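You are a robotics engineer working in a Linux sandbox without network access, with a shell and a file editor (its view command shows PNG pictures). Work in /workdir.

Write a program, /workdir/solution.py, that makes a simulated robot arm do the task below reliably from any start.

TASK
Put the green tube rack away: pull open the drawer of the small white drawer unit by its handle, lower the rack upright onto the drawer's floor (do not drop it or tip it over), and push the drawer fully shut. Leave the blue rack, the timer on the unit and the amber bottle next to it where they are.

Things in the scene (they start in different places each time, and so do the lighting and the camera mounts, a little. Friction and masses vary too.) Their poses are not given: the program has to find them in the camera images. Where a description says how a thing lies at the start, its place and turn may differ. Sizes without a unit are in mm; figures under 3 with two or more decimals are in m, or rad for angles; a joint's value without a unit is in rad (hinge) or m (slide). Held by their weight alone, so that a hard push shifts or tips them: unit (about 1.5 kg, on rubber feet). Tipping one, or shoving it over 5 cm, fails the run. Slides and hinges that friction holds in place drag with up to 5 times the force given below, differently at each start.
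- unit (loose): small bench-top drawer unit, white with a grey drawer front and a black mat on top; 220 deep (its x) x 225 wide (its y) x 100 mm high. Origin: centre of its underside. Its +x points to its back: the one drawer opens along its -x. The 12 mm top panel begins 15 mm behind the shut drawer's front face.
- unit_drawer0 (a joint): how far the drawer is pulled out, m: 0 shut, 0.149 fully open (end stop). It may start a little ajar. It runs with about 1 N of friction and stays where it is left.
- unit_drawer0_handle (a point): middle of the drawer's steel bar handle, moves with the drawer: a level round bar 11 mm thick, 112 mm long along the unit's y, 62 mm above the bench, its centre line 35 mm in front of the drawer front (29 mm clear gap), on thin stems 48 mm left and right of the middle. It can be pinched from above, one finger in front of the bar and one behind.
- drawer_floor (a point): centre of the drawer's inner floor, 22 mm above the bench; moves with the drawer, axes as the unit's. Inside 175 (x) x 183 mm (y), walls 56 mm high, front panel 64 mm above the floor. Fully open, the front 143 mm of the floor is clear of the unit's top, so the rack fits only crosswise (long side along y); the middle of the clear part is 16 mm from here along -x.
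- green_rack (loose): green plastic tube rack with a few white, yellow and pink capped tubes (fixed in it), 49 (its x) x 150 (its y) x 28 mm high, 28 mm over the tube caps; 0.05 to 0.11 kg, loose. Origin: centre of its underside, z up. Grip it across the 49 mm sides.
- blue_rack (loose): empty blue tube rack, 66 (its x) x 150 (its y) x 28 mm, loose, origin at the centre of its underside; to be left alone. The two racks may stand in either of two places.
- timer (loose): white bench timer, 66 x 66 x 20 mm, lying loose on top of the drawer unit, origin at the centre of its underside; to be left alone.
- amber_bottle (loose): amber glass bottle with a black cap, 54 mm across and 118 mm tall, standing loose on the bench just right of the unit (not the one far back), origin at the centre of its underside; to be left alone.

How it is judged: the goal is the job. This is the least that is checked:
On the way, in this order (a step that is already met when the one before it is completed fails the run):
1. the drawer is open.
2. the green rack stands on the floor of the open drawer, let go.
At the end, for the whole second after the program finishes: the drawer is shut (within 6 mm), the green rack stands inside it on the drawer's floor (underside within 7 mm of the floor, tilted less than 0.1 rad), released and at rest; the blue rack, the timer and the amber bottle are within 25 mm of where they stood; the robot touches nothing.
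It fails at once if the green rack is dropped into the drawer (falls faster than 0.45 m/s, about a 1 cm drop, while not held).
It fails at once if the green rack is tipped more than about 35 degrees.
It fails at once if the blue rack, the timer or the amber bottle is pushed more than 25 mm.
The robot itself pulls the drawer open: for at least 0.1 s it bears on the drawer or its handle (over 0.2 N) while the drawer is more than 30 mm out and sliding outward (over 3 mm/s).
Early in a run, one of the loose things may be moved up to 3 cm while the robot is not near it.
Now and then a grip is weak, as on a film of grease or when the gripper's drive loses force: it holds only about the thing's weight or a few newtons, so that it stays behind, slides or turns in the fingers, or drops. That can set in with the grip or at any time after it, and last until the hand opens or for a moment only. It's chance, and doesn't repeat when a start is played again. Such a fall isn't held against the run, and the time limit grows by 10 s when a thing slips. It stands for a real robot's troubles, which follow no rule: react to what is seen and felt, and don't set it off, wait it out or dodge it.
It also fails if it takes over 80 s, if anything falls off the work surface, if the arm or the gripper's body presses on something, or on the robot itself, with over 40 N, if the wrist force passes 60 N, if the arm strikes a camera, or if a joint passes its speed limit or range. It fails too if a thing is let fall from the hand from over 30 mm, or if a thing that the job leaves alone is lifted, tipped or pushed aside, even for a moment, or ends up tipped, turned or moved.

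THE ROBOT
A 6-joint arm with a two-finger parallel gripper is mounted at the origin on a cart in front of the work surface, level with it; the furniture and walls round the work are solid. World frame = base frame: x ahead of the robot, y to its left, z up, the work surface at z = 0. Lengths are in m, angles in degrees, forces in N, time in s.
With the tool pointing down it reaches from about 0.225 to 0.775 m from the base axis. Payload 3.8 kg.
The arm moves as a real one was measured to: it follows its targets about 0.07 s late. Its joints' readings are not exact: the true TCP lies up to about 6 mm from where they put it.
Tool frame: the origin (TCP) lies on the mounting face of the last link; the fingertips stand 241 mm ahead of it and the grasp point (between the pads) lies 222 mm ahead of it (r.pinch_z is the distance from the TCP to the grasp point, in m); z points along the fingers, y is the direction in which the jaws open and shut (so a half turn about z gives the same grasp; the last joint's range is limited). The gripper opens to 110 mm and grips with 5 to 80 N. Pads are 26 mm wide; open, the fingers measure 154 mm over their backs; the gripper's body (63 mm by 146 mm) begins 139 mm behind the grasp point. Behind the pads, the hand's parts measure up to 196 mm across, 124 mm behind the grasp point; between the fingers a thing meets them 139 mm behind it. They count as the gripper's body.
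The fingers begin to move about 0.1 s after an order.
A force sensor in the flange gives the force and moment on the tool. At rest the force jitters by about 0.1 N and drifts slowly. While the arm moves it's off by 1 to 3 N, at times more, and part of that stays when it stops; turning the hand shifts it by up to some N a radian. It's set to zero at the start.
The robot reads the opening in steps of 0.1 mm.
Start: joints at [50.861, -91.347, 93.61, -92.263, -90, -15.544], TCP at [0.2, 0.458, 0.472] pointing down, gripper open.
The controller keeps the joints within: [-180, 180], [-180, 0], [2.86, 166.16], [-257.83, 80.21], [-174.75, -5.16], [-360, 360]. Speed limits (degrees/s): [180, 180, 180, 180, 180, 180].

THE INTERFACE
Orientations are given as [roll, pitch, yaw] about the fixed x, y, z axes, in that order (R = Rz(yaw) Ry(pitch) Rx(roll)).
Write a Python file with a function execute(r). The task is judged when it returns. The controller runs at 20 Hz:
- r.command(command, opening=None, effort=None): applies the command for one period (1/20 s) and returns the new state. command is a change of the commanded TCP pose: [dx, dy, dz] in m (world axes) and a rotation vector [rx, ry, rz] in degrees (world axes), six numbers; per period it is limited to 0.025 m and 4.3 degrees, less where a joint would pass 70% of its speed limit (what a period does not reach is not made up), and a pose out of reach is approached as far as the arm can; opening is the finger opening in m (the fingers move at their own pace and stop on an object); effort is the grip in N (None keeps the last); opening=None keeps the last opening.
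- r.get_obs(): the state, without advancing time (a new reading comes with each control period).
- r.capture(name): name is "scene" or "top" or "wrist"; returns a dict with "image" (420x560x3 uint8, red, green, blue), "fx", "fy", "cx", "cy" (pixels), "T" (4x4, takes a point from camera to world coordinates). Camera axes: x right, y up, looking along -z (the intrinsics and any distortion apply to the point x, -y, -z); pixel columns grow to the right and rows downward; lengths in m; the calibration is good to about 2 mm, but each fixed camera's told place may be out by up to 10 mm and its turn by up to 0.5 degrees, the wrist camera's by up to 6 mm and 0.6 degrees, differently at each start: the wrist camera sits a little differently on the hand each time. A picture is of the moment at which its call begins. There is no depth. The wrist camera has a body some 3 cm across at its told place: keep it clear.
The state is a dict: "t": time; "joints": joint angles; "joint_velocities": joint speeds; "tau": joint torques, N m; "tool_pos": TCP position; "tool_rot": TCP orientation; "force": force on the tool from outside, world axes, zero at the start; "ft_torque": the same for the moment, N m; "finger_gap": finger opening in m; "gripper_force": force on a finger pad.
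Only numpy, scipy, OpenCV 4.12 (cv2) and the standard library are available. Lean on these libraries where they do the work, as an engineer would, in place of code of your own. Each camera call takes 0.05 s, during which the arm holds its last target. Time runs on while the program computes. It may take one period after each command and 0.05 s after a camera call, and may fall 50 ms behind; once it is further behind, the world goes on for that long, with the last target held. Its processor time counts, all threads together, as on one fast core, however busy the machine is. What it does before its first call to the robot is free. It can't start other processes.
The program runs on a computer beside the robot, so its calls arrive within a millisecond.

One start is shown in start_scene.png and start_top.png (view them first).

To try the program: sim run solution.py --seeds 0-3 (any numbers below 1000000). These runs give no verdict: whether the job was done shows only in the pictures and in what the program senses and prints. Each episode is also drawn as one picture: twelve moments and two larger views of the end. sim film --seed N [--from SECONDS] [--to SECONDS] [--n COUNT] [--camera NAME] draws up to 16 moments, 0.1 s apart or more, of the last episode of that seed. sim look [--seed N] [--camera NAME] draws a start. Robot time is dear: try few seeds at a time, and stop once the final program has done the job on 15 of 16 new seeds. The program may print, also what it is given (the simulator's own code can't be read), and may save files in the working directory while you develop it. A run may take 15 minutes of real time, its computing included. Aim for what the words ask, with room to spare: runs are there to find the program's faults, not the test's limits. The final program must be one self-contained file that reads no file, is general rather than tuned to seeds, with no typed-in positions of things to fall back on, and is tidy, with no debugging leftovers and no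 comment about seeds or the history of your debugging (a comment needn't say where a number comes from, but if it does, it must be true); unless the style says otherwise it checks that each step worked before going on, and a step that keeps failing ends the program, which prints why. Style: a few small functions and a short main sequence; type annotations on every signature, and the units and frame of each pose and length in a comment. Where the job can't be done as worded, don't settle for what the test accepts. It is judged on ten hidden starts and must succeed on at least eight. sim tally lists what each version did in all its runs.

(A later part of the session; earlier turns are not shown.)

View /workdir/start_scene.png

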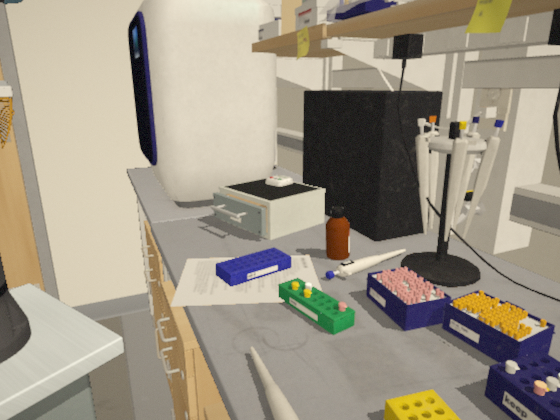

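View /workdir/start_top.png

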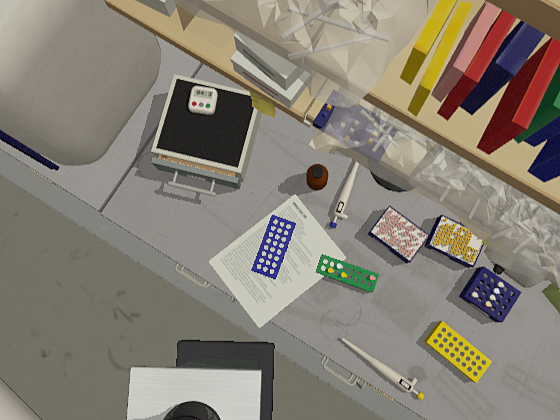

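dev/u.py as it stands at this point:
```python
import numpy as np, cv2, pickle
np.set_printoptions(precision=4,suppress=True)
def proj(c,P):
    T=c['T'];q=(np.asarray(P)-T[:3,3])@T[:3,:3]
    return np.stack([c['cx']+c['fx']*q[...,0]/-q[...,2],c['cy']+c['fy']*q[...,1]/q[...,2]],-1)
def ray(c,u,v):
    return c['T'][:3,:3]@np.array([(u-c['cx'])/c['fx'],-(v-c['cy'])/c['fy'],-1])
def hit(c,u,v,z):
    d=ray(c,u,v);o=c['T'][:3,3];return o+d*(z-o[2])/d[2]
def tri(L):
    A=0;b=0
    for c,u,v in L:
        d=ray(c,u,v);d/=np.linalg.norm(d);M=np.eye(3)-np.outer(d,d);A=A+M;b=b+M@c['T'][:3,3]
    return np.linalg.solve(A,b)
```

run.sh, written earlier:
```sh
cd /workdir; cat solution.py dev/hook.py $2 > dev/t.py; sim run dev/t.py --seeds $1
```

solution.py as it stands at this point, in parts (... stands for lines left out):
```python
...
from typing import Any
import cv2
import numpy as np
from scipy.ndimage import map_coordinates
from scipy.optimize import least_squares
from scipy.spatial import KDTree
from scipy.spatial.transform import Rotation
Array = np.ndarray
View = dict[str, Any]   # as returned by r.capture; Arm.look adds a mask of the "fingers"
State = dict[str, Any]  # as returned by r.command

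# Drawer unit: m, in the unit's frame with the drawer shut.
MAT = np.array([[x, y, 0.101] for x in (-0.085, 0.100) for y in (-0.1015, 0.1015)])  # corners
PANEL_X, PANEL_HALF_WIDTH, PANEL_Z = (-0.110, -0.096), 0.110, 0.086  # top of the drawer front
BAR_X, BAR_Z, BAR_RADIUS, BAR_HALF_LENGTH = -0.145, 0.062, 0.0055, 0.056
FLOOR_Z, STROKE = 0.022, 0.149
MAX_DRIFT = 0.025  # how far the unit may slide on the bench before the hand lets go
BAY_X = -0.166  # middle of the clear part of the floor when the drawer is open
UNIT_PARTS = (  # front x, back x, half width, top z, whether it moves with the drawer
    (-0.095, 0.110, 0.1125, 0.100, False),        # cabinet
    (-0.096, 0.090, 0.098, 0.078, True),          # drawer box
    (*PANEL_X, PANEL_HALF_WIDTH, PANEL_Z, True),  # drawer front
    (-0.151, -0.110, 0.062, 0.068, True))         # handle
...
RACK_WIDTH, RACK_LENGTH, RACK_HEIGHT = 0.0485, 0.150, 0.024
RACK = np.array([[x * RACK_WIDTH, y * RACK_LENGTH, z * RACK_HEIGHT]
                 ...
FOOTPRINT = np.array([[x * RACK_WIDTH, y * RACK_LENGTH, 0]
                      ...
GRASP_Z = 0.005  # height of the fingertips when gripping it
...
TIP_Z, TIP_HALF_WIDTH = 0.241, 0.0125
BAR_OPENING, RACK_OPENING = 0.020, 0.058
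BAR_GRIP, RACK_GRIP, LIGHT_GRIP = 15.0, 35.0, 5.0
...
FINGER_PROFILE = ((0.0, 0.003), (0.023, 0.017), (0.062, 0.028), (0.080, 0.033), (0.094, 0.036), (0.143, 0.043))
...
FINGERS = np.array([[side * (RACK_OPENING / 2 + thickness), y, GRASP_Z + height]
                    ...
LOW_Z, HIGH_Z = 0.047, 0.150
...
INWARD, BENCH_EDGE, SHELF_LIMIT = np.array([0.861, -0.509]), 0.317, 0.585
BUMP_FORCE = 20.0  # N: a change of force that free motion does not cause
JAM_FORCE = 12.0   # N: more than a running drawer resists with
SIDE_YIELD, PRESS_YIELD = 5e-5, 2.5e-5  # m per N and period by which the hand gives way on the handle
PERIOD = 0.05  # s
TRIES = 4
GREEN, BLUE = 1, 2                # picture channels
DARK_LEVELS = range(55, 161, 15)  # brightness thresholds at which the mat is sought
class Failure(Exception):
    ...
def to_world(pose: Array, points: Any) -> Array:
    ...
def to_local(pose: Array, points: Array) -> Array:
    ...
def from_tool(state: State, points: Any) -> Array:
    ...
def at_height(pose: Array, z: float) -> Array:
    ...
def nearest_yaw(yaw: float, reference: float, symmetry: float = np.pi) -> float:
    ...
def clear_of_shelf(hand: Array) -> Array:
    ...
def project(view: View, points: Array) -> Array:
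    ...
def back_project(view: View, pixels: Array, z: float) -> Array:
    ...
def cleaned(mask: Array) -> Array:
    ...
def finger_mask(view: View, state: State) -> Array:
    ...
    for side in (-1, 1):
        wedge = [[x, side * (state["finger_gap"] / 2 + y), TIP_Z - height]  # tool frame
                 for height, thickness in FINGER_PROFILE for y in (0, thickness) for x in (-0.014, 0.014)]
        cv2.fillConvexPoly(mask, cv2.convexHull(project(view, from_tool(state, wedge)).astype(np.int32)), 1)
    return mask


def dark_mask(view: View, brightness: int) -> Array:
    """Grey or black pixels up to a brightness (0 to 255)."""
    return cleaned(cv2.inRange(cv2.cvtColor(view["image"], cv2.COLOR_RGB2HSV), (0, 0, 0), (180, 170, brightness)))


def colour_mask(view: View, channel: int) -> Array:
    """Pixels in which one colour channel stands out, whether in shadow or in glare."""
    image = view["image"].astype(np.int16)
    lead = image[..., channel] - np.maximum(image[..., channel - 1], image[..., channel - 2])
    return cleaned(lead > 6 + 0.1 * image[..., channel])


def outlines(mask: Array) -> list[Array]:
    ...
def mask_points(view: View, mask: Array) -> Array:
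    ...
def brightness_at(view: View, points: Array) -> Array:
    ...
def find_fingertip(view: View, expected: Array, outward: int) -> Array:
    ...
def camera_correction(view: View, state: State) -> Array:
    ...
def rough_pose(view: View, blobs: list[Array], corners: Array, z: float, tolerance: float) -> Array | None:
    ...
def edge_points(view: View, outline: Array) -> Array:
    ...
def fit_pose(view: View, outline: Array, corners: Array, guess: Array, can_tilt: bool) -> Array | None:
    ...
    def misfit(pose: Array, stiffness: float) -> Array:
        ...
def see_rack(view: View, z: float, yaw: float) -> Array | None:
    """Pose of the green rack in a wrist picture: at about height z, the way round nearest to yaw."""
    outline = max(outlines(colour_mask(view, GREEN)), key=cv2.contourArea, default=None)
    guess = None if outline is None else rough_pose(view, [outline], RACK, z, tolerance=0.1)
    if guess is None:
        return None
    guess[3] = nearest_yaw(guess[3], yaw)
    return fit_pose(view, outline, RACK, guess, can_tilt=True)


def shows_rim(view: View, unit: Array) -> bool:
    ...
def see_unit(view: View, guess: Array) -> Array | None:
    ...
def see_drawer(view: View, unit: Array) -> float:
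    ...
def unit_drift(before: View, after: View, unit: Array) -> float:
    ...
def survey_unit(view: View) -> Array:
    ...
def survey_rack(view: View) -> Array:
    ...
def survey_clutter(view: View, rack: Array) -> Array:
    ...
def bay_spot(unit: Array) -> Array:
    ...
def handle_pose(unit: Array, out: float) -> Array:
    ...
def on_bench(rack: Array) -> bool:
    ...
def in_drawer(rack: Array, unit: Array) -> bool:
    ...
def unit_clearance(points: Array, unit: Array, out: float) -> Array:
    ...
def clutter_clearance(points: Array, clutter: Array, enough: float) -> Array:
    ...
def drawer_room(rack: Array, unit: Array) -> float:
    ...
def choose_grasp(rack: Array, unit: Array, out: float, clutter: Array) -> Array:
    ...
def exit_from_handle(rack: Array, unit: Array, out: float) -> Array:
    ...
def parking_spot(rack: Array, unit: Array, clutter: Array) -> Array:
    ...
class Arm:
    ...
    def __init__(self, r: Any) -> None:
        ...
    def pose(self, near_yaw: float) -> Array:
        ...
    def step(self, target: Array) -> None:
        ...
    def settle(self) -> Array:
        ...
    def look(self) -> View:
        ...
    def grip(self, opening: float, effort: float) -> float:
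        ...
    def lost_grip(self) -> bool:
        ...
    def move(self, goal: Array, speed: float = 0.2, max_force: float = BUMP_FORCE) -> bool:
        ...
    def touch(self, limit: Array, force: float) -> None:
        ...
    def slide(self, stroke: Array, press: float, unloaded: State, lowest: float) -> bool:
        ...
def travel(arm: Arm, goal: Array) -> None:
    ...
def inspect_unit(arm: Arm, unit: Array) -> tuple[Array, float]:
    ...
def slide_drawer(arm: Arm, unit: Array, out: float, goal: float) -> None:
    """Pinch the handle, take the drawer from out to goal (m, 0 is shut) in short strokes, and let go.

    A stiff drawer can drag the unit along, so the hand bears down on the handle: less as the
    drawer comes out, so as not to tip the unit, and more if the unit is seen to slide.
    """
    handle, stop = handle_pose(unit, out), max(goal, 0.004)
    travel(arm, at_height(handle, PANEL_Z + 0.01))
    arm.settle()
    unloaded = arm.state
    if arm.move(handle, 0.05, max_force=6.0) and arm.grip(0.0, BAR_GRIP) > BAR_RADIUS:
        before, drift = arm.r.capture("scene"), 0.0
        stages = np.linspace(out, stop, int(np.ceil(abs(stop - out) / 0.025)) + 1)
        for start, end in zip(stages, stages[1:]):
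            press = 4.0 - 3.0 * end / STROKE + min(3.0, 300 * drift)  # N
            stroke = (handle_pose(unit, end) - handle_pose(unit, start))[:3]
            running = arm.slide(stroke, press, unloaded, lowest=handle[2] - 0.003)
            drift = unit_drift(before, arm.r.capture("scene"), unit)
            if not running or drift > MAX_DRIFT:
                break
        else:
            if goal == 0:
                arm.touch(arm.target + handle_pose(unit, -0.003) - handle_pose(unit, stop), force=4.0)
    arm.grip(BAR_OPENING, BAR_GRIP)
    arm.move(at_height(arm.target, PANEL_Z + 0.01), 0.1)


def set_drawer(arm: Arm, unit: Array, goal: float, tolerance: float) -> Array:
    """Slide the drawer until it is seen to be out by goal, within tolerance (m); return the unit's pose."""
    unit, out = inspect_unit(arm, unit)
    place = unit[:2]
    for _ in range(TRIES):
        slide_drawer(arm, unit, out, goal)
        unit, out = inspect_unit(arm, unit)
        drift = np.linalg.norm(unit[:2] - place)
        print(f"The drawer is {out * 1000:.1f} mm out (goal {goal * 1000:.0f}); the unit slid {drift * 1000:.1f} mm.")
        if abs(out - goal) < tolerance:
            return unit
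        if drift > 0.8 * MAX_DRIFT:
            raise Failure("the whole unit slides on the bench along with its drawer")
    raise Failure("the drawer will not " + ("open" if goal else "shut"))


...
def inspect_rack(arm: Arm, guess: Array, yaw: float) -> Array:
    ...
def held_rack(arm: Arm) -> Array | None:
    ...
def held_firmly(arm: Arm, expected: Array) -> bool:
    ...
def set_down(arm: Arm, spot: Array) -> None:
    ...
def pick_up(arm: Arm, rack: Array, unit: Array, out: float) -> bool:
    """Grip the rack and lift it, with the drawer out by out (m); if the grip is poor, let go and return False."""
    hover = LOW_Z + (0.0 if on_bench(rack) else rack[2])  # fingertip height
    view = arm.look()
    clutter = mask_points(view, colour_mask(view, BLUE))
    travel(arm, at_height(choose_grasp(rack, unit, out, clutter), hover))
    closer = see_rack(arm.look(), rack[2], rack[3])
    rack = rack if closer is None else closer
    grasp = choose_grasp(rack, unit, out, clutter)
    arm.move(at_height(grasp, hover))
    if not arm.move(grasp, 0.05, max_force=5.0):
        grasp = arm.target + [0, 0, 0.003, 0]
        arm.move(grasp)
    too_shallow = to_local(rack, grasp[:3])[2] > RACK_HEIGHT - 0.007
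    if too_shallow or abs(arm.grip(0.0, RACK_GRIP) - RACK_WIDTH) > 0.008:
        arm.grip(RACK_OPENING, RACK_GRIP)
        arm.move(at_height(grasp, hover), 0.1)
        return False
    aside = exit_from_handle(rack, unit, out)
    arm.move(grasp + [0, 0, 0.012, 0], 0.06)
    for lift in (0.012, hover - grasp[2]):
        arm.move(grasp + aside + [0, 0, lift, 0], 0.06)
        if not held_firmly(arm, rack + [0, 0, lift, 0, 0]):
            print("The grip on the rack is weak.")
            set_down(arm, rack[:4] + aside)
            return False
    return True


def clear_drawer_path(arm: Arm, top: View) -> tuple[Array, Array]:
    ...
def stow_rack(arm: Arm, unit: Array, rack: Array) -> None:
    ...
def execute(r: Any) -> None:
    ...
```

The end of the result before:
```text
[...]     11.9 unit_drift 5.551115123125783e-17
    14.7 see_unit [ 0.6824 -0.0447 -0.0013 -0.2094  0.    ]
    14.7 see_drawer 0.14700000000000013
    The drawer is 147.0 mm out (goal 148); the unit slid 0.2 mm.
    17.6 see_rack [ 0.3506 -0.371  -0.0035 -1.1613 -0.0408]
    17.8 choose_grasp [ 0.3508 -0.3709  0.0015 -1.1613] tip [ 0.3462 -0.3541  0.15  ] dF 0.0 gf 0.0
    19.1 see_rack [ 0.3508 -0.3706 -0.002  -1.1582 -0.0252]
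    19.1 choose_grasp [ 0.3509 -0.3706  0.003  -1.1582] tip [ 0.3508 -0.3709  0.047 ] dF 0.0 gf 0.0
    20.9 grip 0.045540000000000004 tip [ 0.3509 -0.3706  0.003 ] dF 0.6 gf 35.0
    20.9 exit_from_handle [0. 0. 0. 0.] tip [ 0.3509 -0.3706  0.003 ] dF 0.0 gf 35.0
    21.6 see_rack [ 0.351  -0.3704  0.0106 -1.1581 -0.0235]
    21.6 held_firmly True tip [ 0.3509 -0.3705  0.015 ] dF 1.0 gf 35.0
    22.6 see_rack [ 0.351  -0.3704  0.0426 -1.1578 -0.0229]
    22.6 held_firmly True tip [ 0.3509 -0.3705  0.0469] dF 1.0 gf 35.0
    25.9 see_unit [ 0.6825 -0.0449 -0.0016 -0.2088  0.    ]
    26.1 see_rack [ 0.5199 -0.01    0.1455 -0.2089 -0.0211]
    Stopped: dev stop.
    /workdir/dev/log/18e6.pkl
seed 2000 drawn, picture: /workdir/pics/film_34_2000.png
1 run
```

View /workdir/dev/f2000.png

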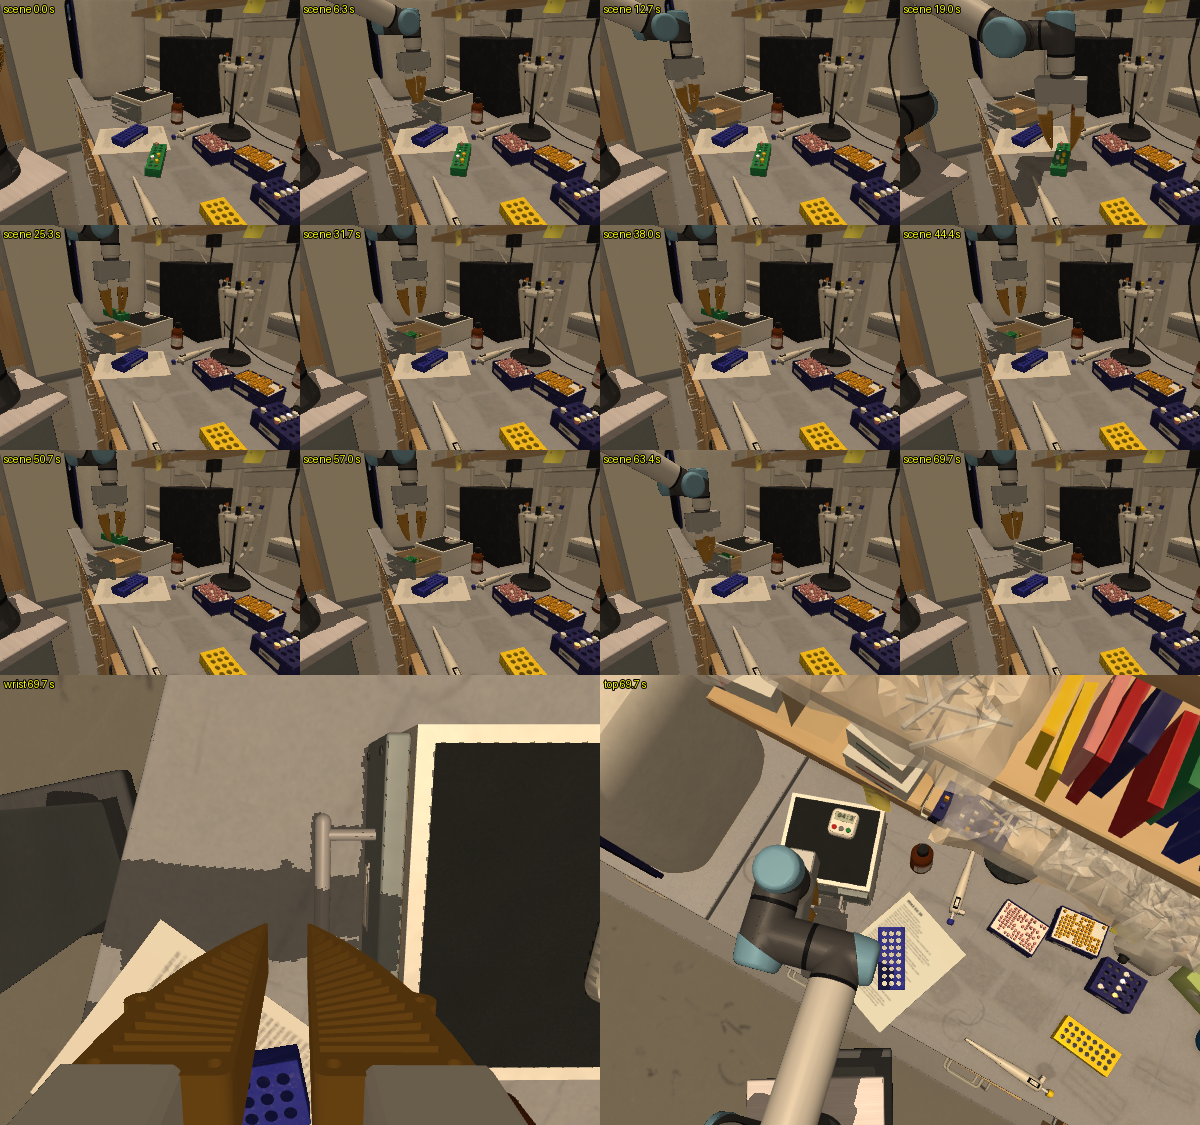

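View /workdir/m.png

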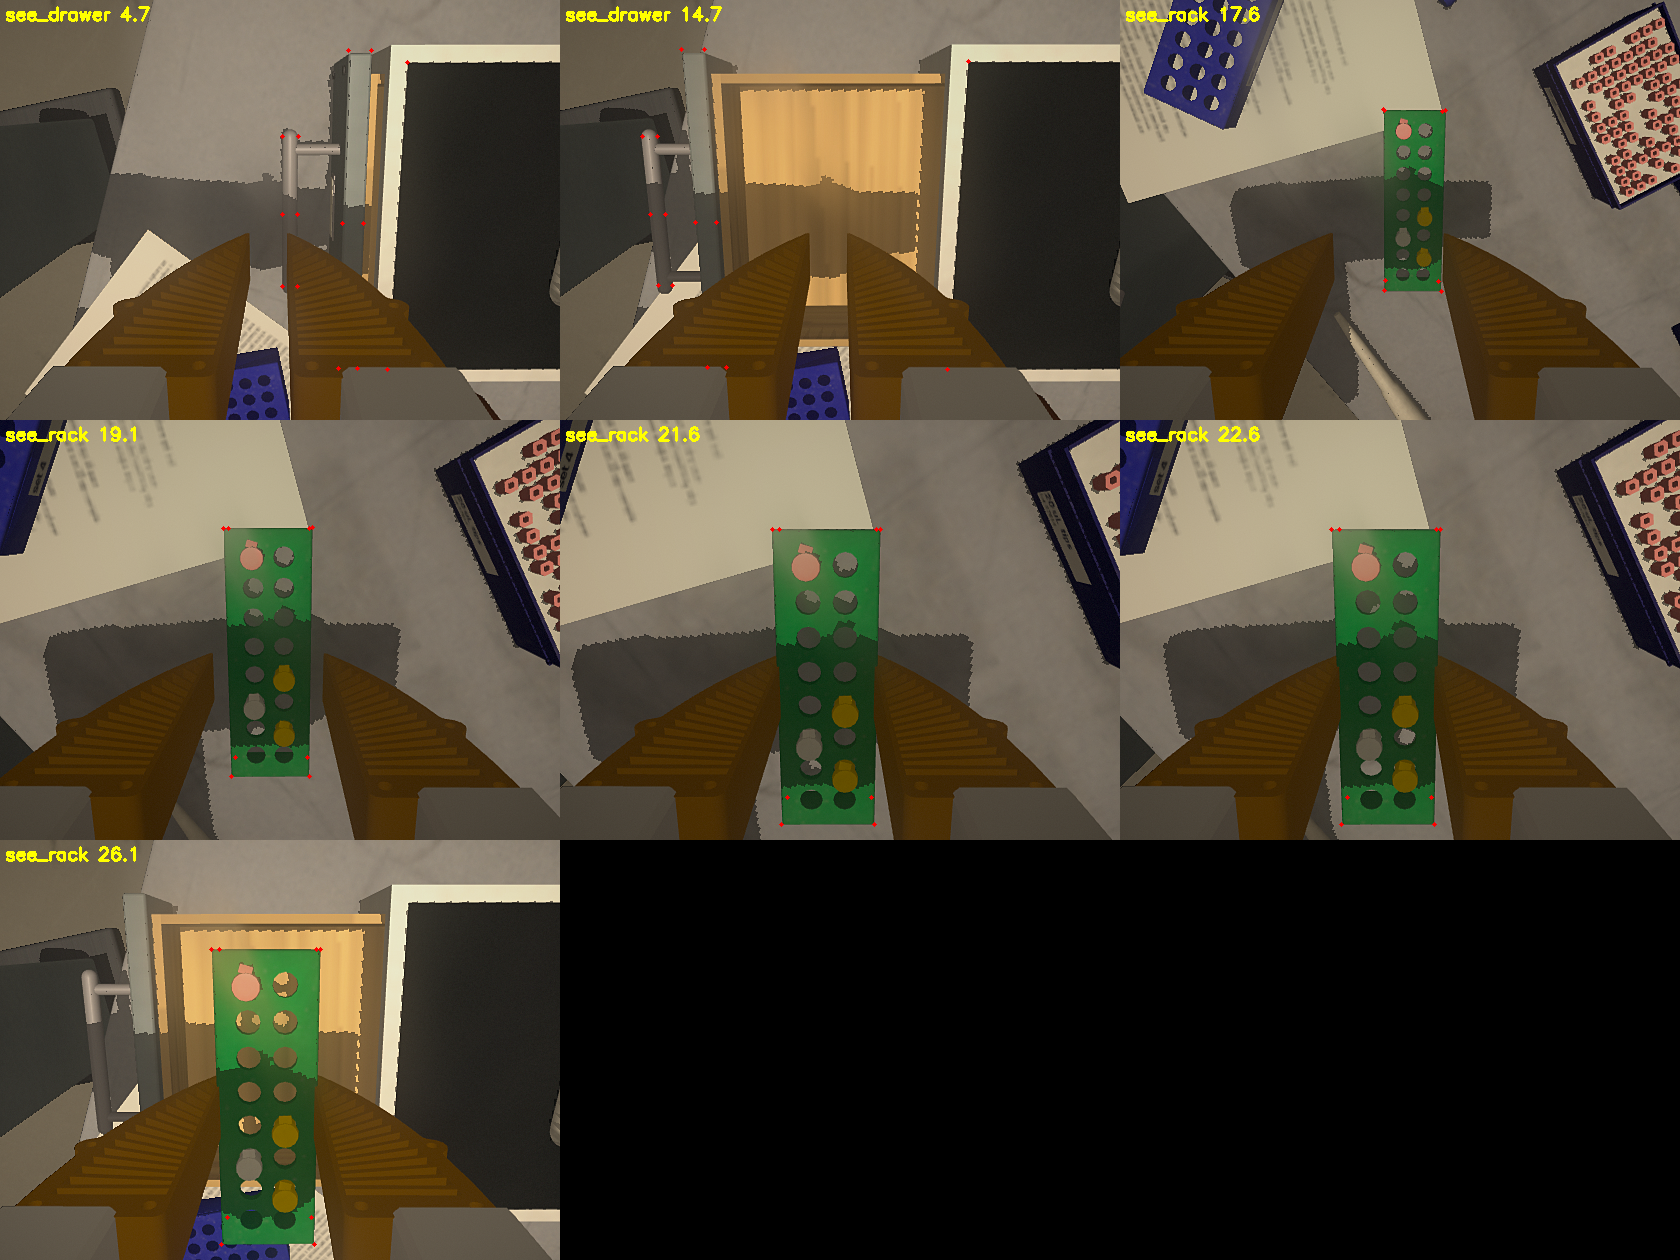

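```bash
cd /workdir; sed -i 's/>27/>34/' dev/stop.py; bash dev/run.sh 2000 dev/stop.py | tee dev/o.txt | tail -14; cd dev; n=$(grep -o '....\.pkl' o.txt | cut -c1-4); cat > k.py <<E
import sys;sys.path.insert(0,'..')
from u import *
import solution as S
C=[c for c in pickle.load(open('log/$n.pkl','rb'))['calls'] if c[0]=='see_rack' and c[1]>30];a=C[0][2];v=a[0]
i=cv2.resize(v['image'][...,::-1],None,fx=4,fy=4,interpolation=0);m=S.colour_mask(v,1)
for p in S.edge_points(v,max(S.outlines(m),key=cv2.contourArea)): cv2.circle(i,tuple(map(int,p*4+2)),2,(0,0,255),-1)
print(S.see_rack(*a));print(v['image'][118,238:300:4].T)
cv2.imwrite('../m.png',np.hstack([j[380:1300,800:1350] for j in (i,cv2.resize(cv2.merge([m*255]*3),None,fx=4,fy=4,interpolation=0))]))
E
python3 k.py
```

View /workdir/m.png

```text
    21.6 see_rack [ 0.351  -0.3704  0.0106 -1.1581 -0.0235]
    21.6 held_firmly True tip [ 0.3509 -0.3705  0.015 ] dF 1.0 gf 35.0
    22.6 see_rack [ 0.351  -0.3704  0.0426 -1.1578 -0.0229]
    22.6 held_firmly True tip [ 0.3509 -0.3705  0.0469] dF 1.0 gf 35.0
    25.9 see_unit [ 0.6825 -0.0449 -0.0016 -0.2088  0.    ]
    26.1 see_rack [ 0.5199 -0.01    0.1455 -0.2089 -0.0211]
    29.9 touch None tip [ 0.5201 -0.0107  0.0249] dF 7.1 gf 35.0
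    32.1 see_rack [ 0.5198 -0.0122  0.0215 -0.2155 -0.1081]
    32.6 see_unit [ 0.6824 -0.0449 -0.0015 -0.209   0.    ]
    32.6 see_drawer 0.14700000000000013
    Stopped: dev stop.
    /workdir/dev/log/eb5d.pkl
seed 2000 drawn, picture: /workdir/pics/film_35_2000.png
1 run
[ 0.5198 -0.0122  0.0215 -0.2155 -0.1081]
[[142 121 118 108  83 220 231  69  67  61  63  59  57  60  60  60]
 [125 137 138 138 139 135 134 140 139 139 137 135 136 136 135 132]
 [ 70  70  69  68  60 107 109  60  60  60  60  57  58  58  56  55]]
```

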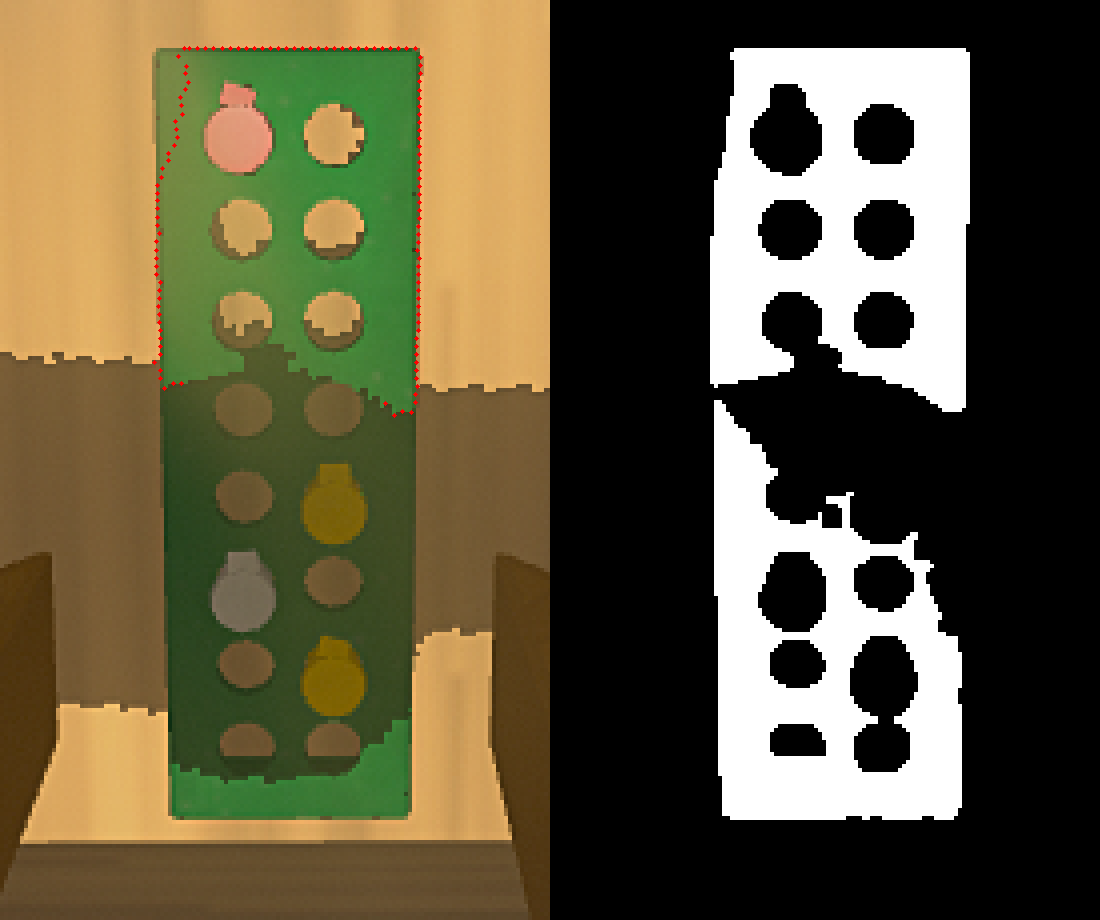

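```bash
cd /workdir; cp solution.py dev/prev.py; python3 - <<'E'
s=open('solution.py').read()
def rep(a,b):
    global s
    assert s.count(a)==1,(a,s.count(a));s=s.replace(a,b)
rep('''    outline = max(outlines(colour_mask(view, GREEN)), key=cv2.contourArea, default=None)
    guess = None if outline is None else rough_pose(view, [outline], RACK, z, tolerance=0.1)
''','''    olive = hsv_mask(view, (31, 90, 30), (60, 170, 255))  # green in warm glare
    blobs = outlines(cleaned(colour_mask(view, GREEN) | olive))
    if not blobs:
        return None
    largest = max(map(cv2.contourArea, blobs))
    outline = np.vstack([blob for blob in blobs if cv2.contourArea(blob) > 0.2 * largest])
    guess = rough_pose(view, [outline], RACK, z, tolerance=0.1)
''')
rep('''def dark_mask(view: View, brightness: int) -> Array:
    """Grey or black pixels up to a brightness (0 to 255)."""
    return cleaned(cv2.inRange(cv2.cvtColor(view["image"], cv2.COLOR_RGB2HSV), (0, 0, 0), (180, 170, brightness)))
''','''def hsv_mask(view: View, low: tuple[int, int, int], high: tuple[int, int, int]) -> Array:
    """Pixels within a range of OpenCV hue, saturation and value."""
    return cleaned(cv2.inRange(cv2.cvtColor(view["image"], cv2.COLOR_RGB2HSV), low, high) > 0)


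def dark_mask(view: View, brightness: int) -> Array:
    """Grey or black pixels up to a brightness (0 to 255)."""
    return hsv_mask(view, (0, 0, 0), (180, 170, brightness))
''')
rep("MAX_DRIFT = 0.025","MAX_DRIFT = 0.018")
rep("drift > 0.8 * MAX_DRIFT","drift > MAX_DRIFT")
rep('''    if too_shallow or abs(arm.grip(0.0, RACK_GRIP) - RACK_WIDTH) > 0.008:
''','''    if too_shallow or abs(arm.grip(0.0, RACK_GRIP) - RACK_WIDTH) > 0.008:
        print("The fingers did not get round the rack.")
''')
open('solution.py','w').write(s)
E
python3 -m pyflakes solution.py; cd dev; cat > l.py <<'E'
import sys,glob;sys.path.insert(0,'..')
from u import *
import solution as S, prev as P
N=0
for f in glob.glob('log/*.pkl'):
    L=pickle.load(open(f,'rb'))
    for n,t,a,out in L['calls']:
        if n=='see_rack':
            v=a[0];N+=1
            if 'fingers' not in v: v['fingers']=S.finger_mask(v,[s for s in L['states'] if s['t']<t][-1])
            o,p=S.see_rack(*a),P.see_rack(*a)
            if o is None or p is None or abs(o-p)[:3].max()>.0007 or abs(o-p)[4]>.02: print(f,t,o,p)
print(N);A=[]
for l in open('looks.txt'):
    v={'image':cv2.imread(l.split()[1])[300:385,420:515,::-1].copy()};A.append((int(S.hsv_mask(v,(31,90,30),(60,170,255)).sum()),l.split()[0]))
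print('olive px on the yellow rack',sorted(A)[-8:])
E
python3 l.py
```

```text
log/3756.pkl 31.15 [ 0.4707  0.0873  0.1518 -0.2942  0.0921] [ 0.4692  0.0803  0.146  -0.2835  0.1697]
log/3756.pkl 39.05 [ 0.4767  0.0907  0.0753 -0.3267  0.3275] [ 0.4668  0.0756  0.02   -0.2961 -0.0387]
log/95ab.pkl 22.6 [ 0.4696  0.0854  0.1524 -0.2995 -0.0572] [ 0.4681  0.0797  0.1456 -0.2843 -0.0237]
log/95ab.pkl 28.55 [ 0.4848  0.0993  0.1296 -0.357   0.6749] [ 0.4678  0.0787  0.0195 -0.2874 -0.0387]
log/eb5d.pkl 32.1 [ 0.5203 -0.0106  0.0202 -0.2092 -0.0205] [ 0.5198 -0.0122  0.0215 -0.2155 -0.1081]
130
olive px on the yellow rack [(1, '116'), (2, '196'), (3, '136'), (3, '160'), (3, '214'), (5, '125'), (12, '185'), (709, '219')]
```

```bash
cd /workdir; python3 - <<'E'
s=open('solution.py').read()
def rep(a,b):
    global s
    assert s.count(a)==1,(a,s.count(a));s=s.replace(a,b)
rep('''    olive = hsv_mask(view, (31, 90, 30), (60, 170, 255))  # green in warm glare
    blobs = outlines(cleaned(colour_mask(view, GREEN) | olive))
''','''    blobs = outlines(colour_mask(view, GREEN))  # glare may split the rack into several
''')
i=s.index('def hsv_mask');j=s.index('def colour_mask')
s=s[:i]+'''def dark_mask(view: View, brightness: int) -> Array:
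    """Grey or black pixels up to a brightness (0 to 255)."""
    hsv = cv2.cvtColor(view["image"], cv2.COLOR_RGB2HSV)
    return cleaned(cv2.inRange(hsv, (0, 0, 0), (180, 170, brightness)))


'''+s[j:]
open('solution.py','w').write(s)
E
python3 -m pyflakes solution.py; cd dev; sed -i '/^for l in/,$d' l.py; python3 l.py
```

```text
log/eb5d.pkl 32.1 [ 0.5202 -0.0109  0.0192 -0.2108 -0.0342] [ 0.5198 -0.0122  0.0215 -0.2155 -0.1081]
130
```

```bash
cd /workdir; sim run solution.py --seeds 3000-3007 | grep -v drawn
```

```text
seed 3000: ran (45.25 s)
  peaks (forces smoothed over 0.04 s; joint_speed as a share of its limit): {'wrist_N': 12.79, 'joint_speed': 0.26}
  printed:
    The drawer is 146.5 mm out (goal 148); the unit slid 0.2 mm.
    The drawer is 0.0 mm out (goal 0); the unit slid 0.4 mm.
    The rack is in the drawer and the drawer is shut.
seed 3001: ran (44.6 s)
  peaks (forces smoothed over 0.04 s; joint_speed as a share of its limit): {'wrist_N': 11.29, 'joint_speed': 0.4}
  printed:
    The drawer is 146.5 mm out (goal 148); the unit slid 0.1 mm.
    The drawer is -0.5 mm out (goal 0); the unit slid 0.1 mm.
    The rack is in the drawer and the drawer is shut.
seed 3002: ran (63.83 s, 0.07 s of it while the program computed)
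  peaks (forces smoothed over 0.04 s; joint_speed as a share of its limit): {'wrist_N': 11.35, 'joint_speed': 0.28}
  printed:
    The drawer is 148.5 mm out (goal 148); the unit slid 0.1 mm.
    The drawer is 0.0 mm out (goal 0); the unit slid 0.1 mm.
    The rack is in the drawer and the drawer is shut.
seed 3003: ran (48.85 s)
  peaks (forces smoothed over 0.04 s; joint_speed as a share of its limit): {'wrist_N': 11.99, 'joint_speed': 0.43}
  printed:
    The drawer is 148.0 mm out (goal 148); the unit slid 0.0 mm.
    The drawer is -0.5 mm out (goal 0); the unit slid 0.1 mm.
    The rack is in the drawer and the drawer is shut.
seed 3004: ran (44.0 s)
  peaks (forces smoothed over 0.04 s; joint_speed as a share of its limit): {'wrist_N': 10.81, 'joint_speed': 0.33}
  printed:
    The drawer is 148.0 mm out (goal 148); the unit slid 0.1 mm.
    The drawer is 0.0 mm out (goal 0); the unit slid 0.0 mm.
    The rack is in the drawer and the drawer is shut.
seed 3005: ran (60.65 s, 0.1 s of it while the program computed)
  peaks (forces smoothed over 0.04 s; joint_speed as a share of its limit): {'wrist_N': 9.64, 'joint_speed': 0.25}
  printed:
    The drawer is 147.0 mm out (goal 148); the unit slid 0.2 mm.
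    The drawer is -0.5 mm out (goal 0); the unit slid 0.2 mm.
    The rack is in the drawer and the drawer is shut.
seed 3006: ran (58.9 s, 0.15 s of it while the program computed)
  peaks (forces smoothed over 0.04 s; joint_speed as a share of its limit): {'wrist_N': 10.44, 'joint_speed': 0.49}
  printed:
    The drawer is 146.5 mm out (goal 148); the unit slid 0.0 mm.
    The drawer is 0.0 mm out (goal 0); the unit slid 0.0 mm.
    The rack is in the drawer and the drawer is shut.
seed 3007: ran (43.25 s)
  peaks (forces smoothed over 0.04 s; joint_speed as a share of its limit): {'wrist_N': 8.69, 'joint_speed': 0.29}
  printed:
    The drawer is 148.0 mm out (goal 148); the unit slid 0.2 mm.
    The drawer is 0.0 mm out (goal 0); the unit slid 0.2 mm.
    The rack is in the drawer and the drawer is shut.
8 run
```

```bash
cd /workdir; sim run solution.py --seeds 3008-3015 | grep -v drawn; sim tally; python3 - <<'E'
import cv2,glob,numpy as np
for k in (0,1):
    R=[]
    for s in range(3000+8*k,3008+8*k):
        I=cv2.imread(glob.glob(f'pics/film_*_{s}.png')[0]);T=lambda n:cv2.resize(I[n//4*225:,n%4*300:][60:210,60:260],(300,225),interpolation=cv2.INTER_CUBIC)
        r=np.hstack([T(0),T(9),T(11),cv2.resize(I[675:,:600],(300,225)),cv2.resize(I[740:1050,700:1113],(300,225))]);cv2.putText(r,str(s),(5,22),0,.8,(0,0,255),2);R.append(r)
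    cv2.imwrite(f'dev/sum{k}.png',np.vstack(R))
E
```

View /workdir/dev/sum0.png

View /workdir/dev/sum1.png

```text
seed 3008: ran (62.57 s, 0.12 s of it while the program computed)
  peaks (forces smoothed over 0.04 s; joint_speed as a share of its limit): {'wrist_N': 12.39, 'joint_speed': 0.28}
  printed:
    The drawer is 146.0 mm out (goal 148); the unit slid 0.1 mm.
    The drawer is -0.5 mm out (goal 0); the unit slid 0.2 mm.
    The rack is in the drawer and the drawer is shut.
seed 3009: ran (48.5 s)
  peaks (forces smoothed over 0.04 s; joint_speed as a share of its limit): {'wrist_N': 11.41, 'joint_speed': 0.45}
  printed:
    The drawer is 146.5 mm out (goal 148); the unit slid 0.1 mm.
    The drawer is 0.0 mm out (goal 0); the unit slid 0.1 mm.
    The rack is in the drawer and the drawer is shut.
seed 3010: ran (43.3 s)
  peaks (forces smoothed over 0.04 s; joint_speed as a share of its limit): {'wrist_N': 13.2, 'joint_speed': 0.26}
  printed:
    The drawer is 147.0 mm out (goal 148); the unit slid 0.2 mm.
    The drawer is 0.0 mm out (goal 0); the unit slid 0.0 mm.
    The rack is in the drawer and the drawer is shut.
seed 3011: ran (43.95 s)
  peaks (forces smoothed over 0.04 s; joint_speed as a share of its limit): {'wrist_N': 11.82, 'joint_speed': 0.24}
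  printed:
    The drawer is 148.5 mm out (goal 148); the unit slid 0.1 mm.
    The drawer is 0.0 mm out (goal 0); the unit slid 0.1 mm.
    The rack is in the drawer and the drawer is shut.
seed 3012: ran (51.0 s)
  peaks (forces smoothed over 0.04 s; joint_speed as a share of its limit): {'wrist_N': 10.68, 'joint_speed': 0.26}
  printed:
    The drawer is 148.5 mm out (goal 148); the unit slid 0.2 mm.
    The grip on the rack is weak.
    The rack does not stand in the drawer yet.
    The drawer is 0.0 mm out (goal 0); the unit slid 0.2 mm.
    The rack is in the drawer and the drawer is shut.
seed 3013: ran (44.8 s)
  peaks (forces smoothed over 0.04 s; joint_speed as a share of its limit): {'wrist_N': 12.02, 'joint_speed': 0.25}
  printed:
    The drawer is 148.0 mm out (goal 148); the unit slid 0.2 mm.
    The drawer is 0.0 mm out (goal 0); the unit slid 0.3 mm.
    The rack is in the drawer and the drawer is shut.
seed 3014: ran (44.1 s)
  peaks (forces smoothed over 0.04 s; joint_speed as a share of its limit): {'wrist_N': 10.56, 'joint_speed': 0.44}
  printed:
    The drawer is 148.0 mm out (goal 148); the unit slid 0.0 mm.
    The drawer is 0.0 mm out (goal 0); the unit slid 0.2 mm.
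    The rack is in the drawer and the drawer is shut.
seed 3015: ran (59.98 s, 0.13 s of it while the program computed)
  peaks (forces smoothed over 0.04 s; joint_speed as a share of its limit): {'wrist_N': 11.35, 'joint_speed': 0.25}
  printed:
    The drawer is 147.0 mm out (goal 148); the unit slid 0.1 mm.
    The drawer is 0.0 mm out (goal 0); the unit slid 0.1 mm.
    The rack is in the drawer and the drawer is shut.
8 run
versions 1-5: 10 runs
version 6, dev/t.py: 3 runs, on seeds 3,153,190; peak wrist force 10 N, highest fall 0 mm, largest shift of a thing to be left alone 0 mm
version 7, dev/t.py: 1 runs, on seeds 4; peak wrist force 9 N, highest fall 99 mm, largest shift of a thing to be left alone 2 mm
version 8, dev/t.py: 1 runs, on seeds 1; peak wrist force 11 N, highest fall 40 mm, largest shift of a thing to be left alone 0 mm
version 9, dev/t.py: 1 runs, on seeds 2; peak wrist force 11 N, highest fall 46 mm, largest shift of a thing to be left alone 0 mm
version 10, solution.py: 6 runs, on seeds 1000-1005; peak wrist force 41 N, highest fall 0 mm, largest shift of a thing to be left alone 280 mm
version 11, dev/t.py: 1 runs, on seeds 1001; peak wrist force 6 N, highest fall 0 mm, largest shift of a thing to be left alone 115 mm
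version 12, dev/t.py: 1 runs, on seeds 1001; peak wrist force 11 N, highest fall 0 mm, largest shift of a thing to be left alone 0 mm
version 13, dev/t.py: 1 runs, on seeds 1001; peak wrist force 8 N, highest fall 0 mm, largest shift of a thing to be left alone 47 mm
version 14, solution.py: 8 runs, on seeds 2000-2007; peak wrist force 13 N, highest fall 0 mm, largest shift of a thing to be left alone 0 mm
version 15, dev/t.py: 1 runs, on seeds 2000; peak wrist force 5 N, highest fall 0 mm, largest shift of a thing to be left alone 0 mm
version 16, dev/t.py: 1 runs, on seeds 2000; peak wrist force 5 N, highest fall 0 mm, largest shift of a thing to be left alone 0 mm
version 17, solution.py as it stands: 16 runs, on seeds 3000-3015; peak wrist force 13 N, highest fall 0 mm, largest shift of a thing to be left alone 0 mm
```

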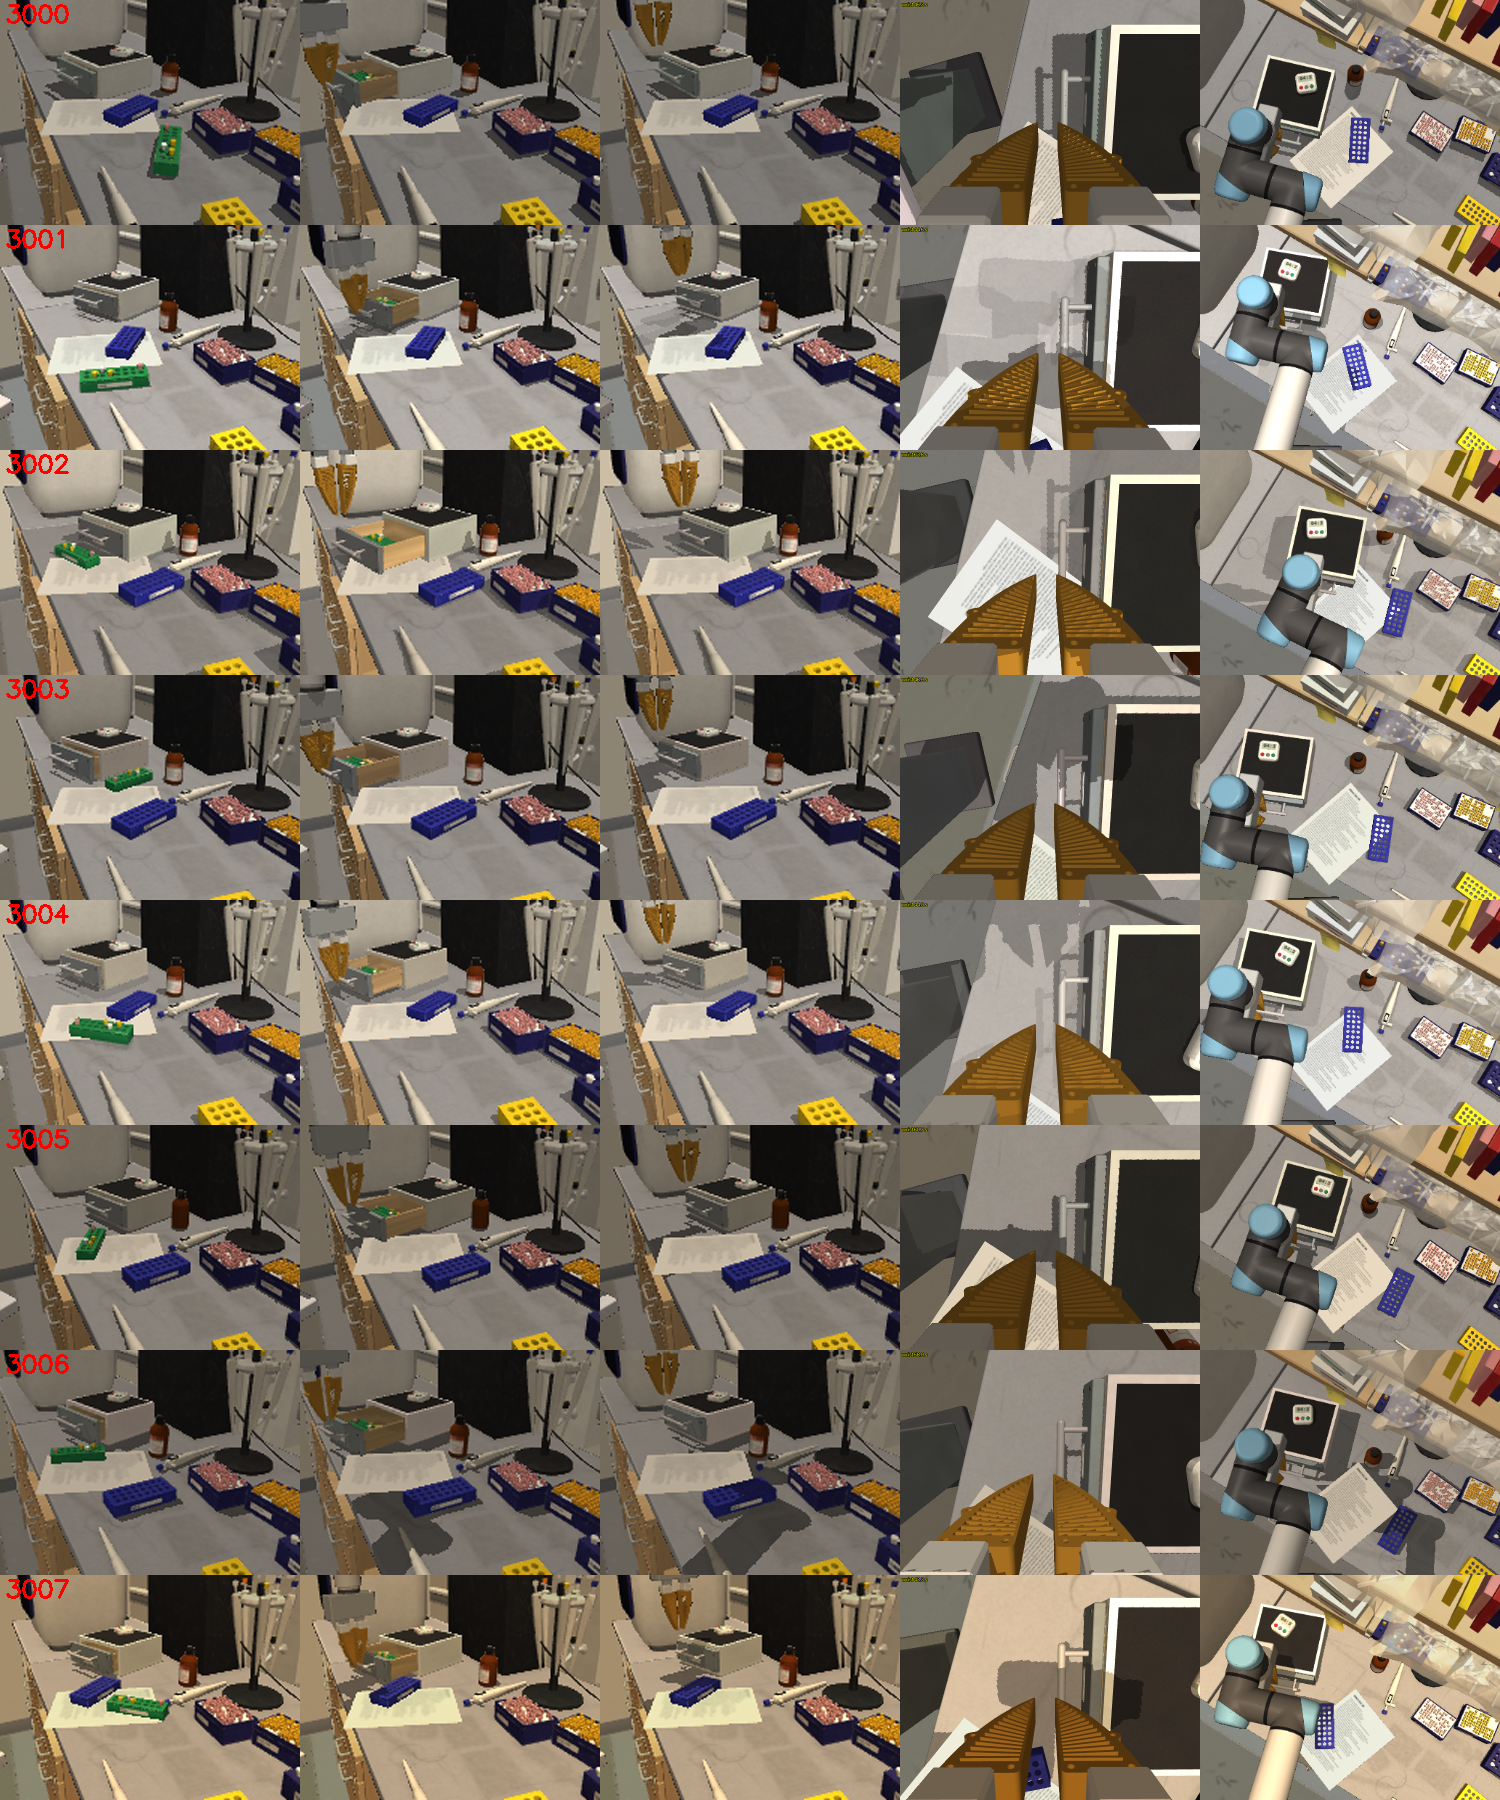

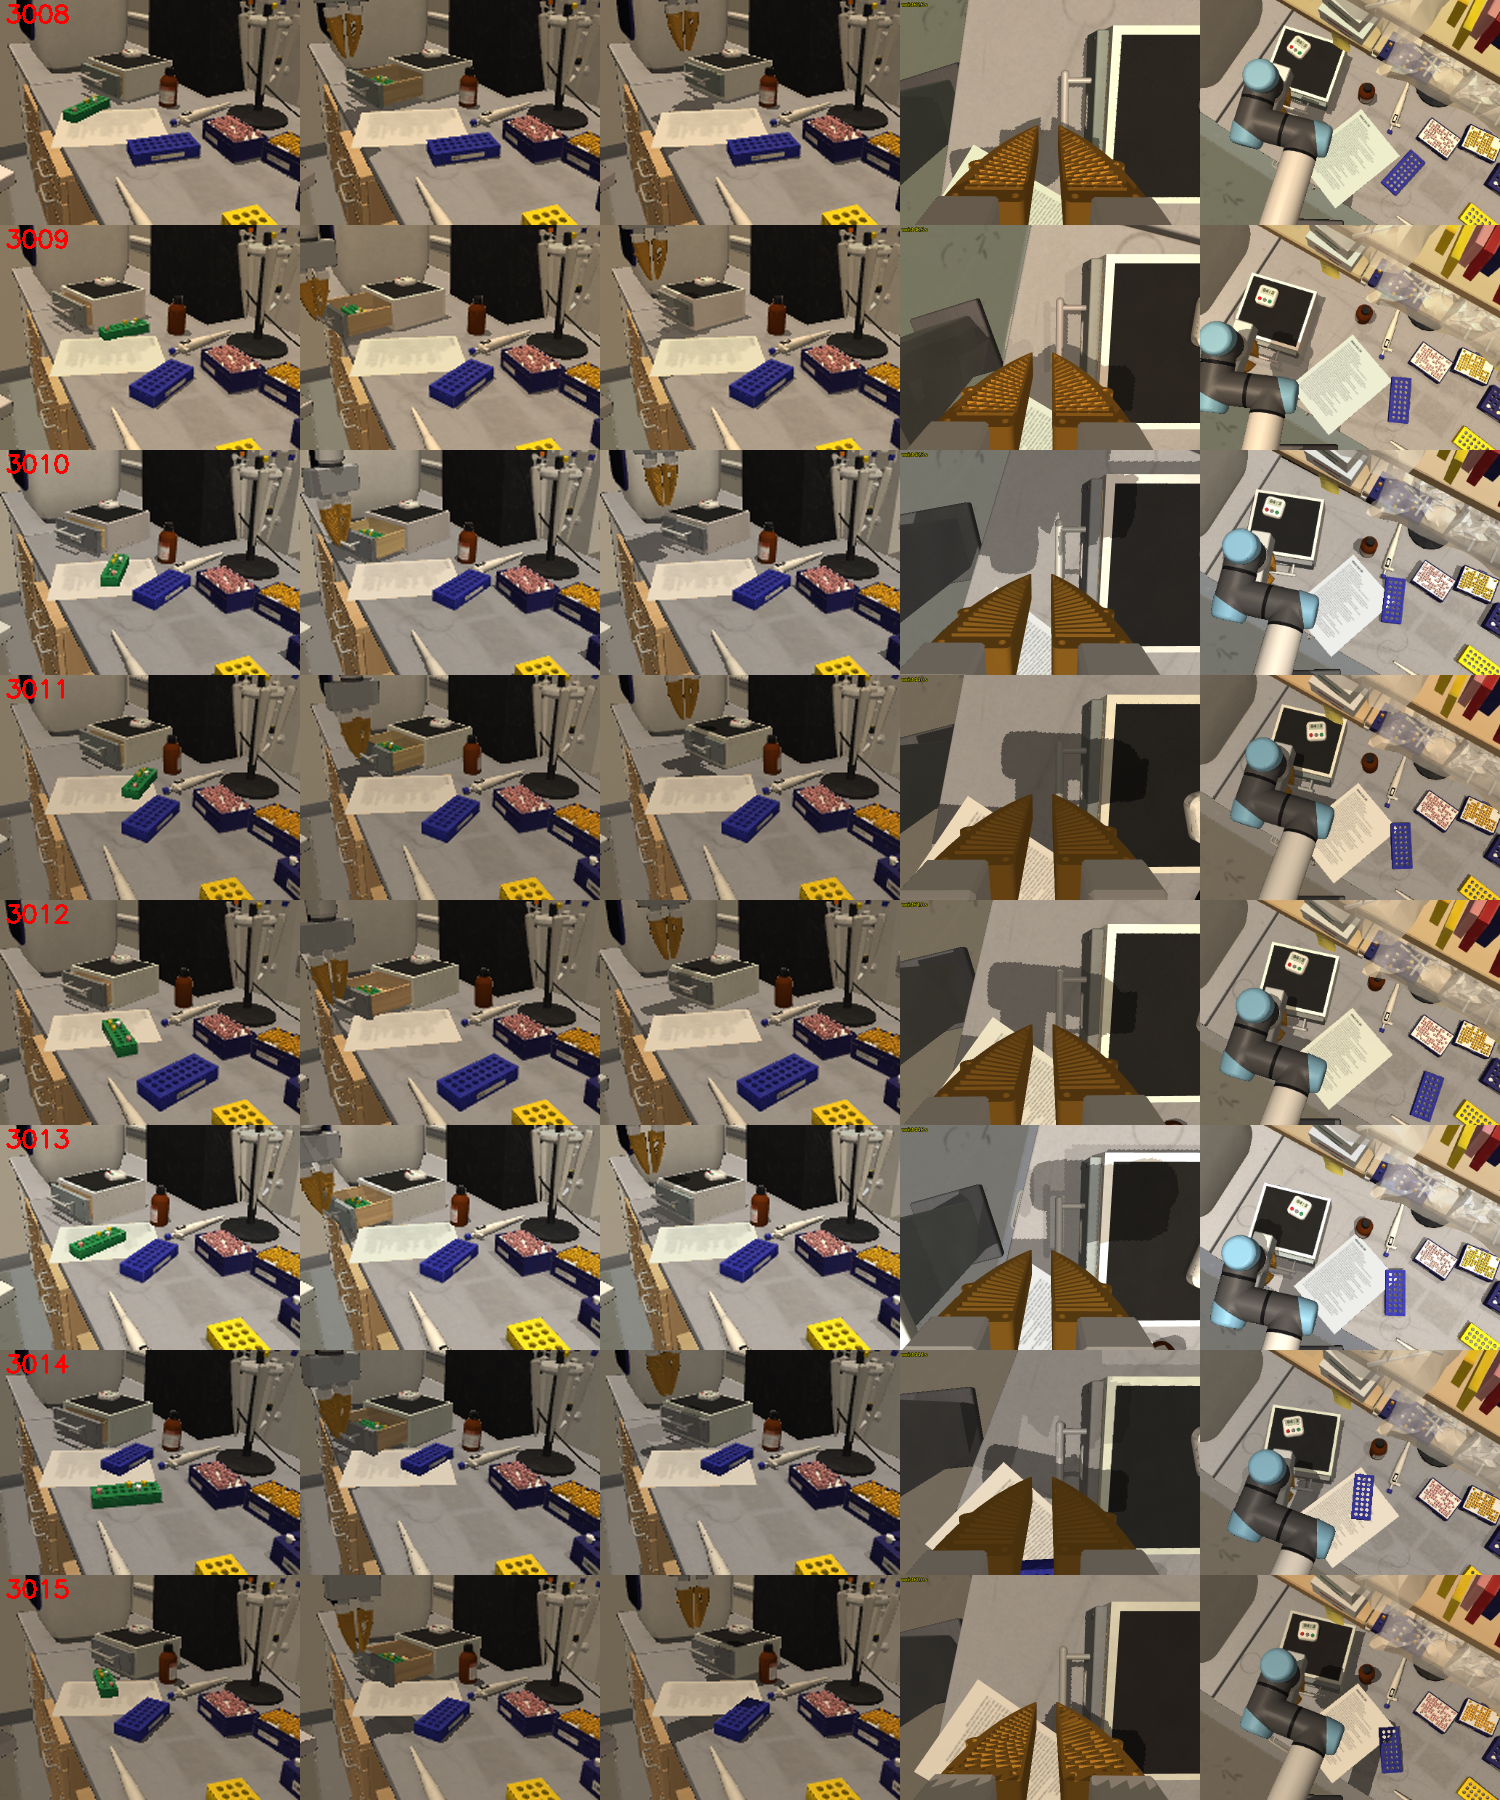

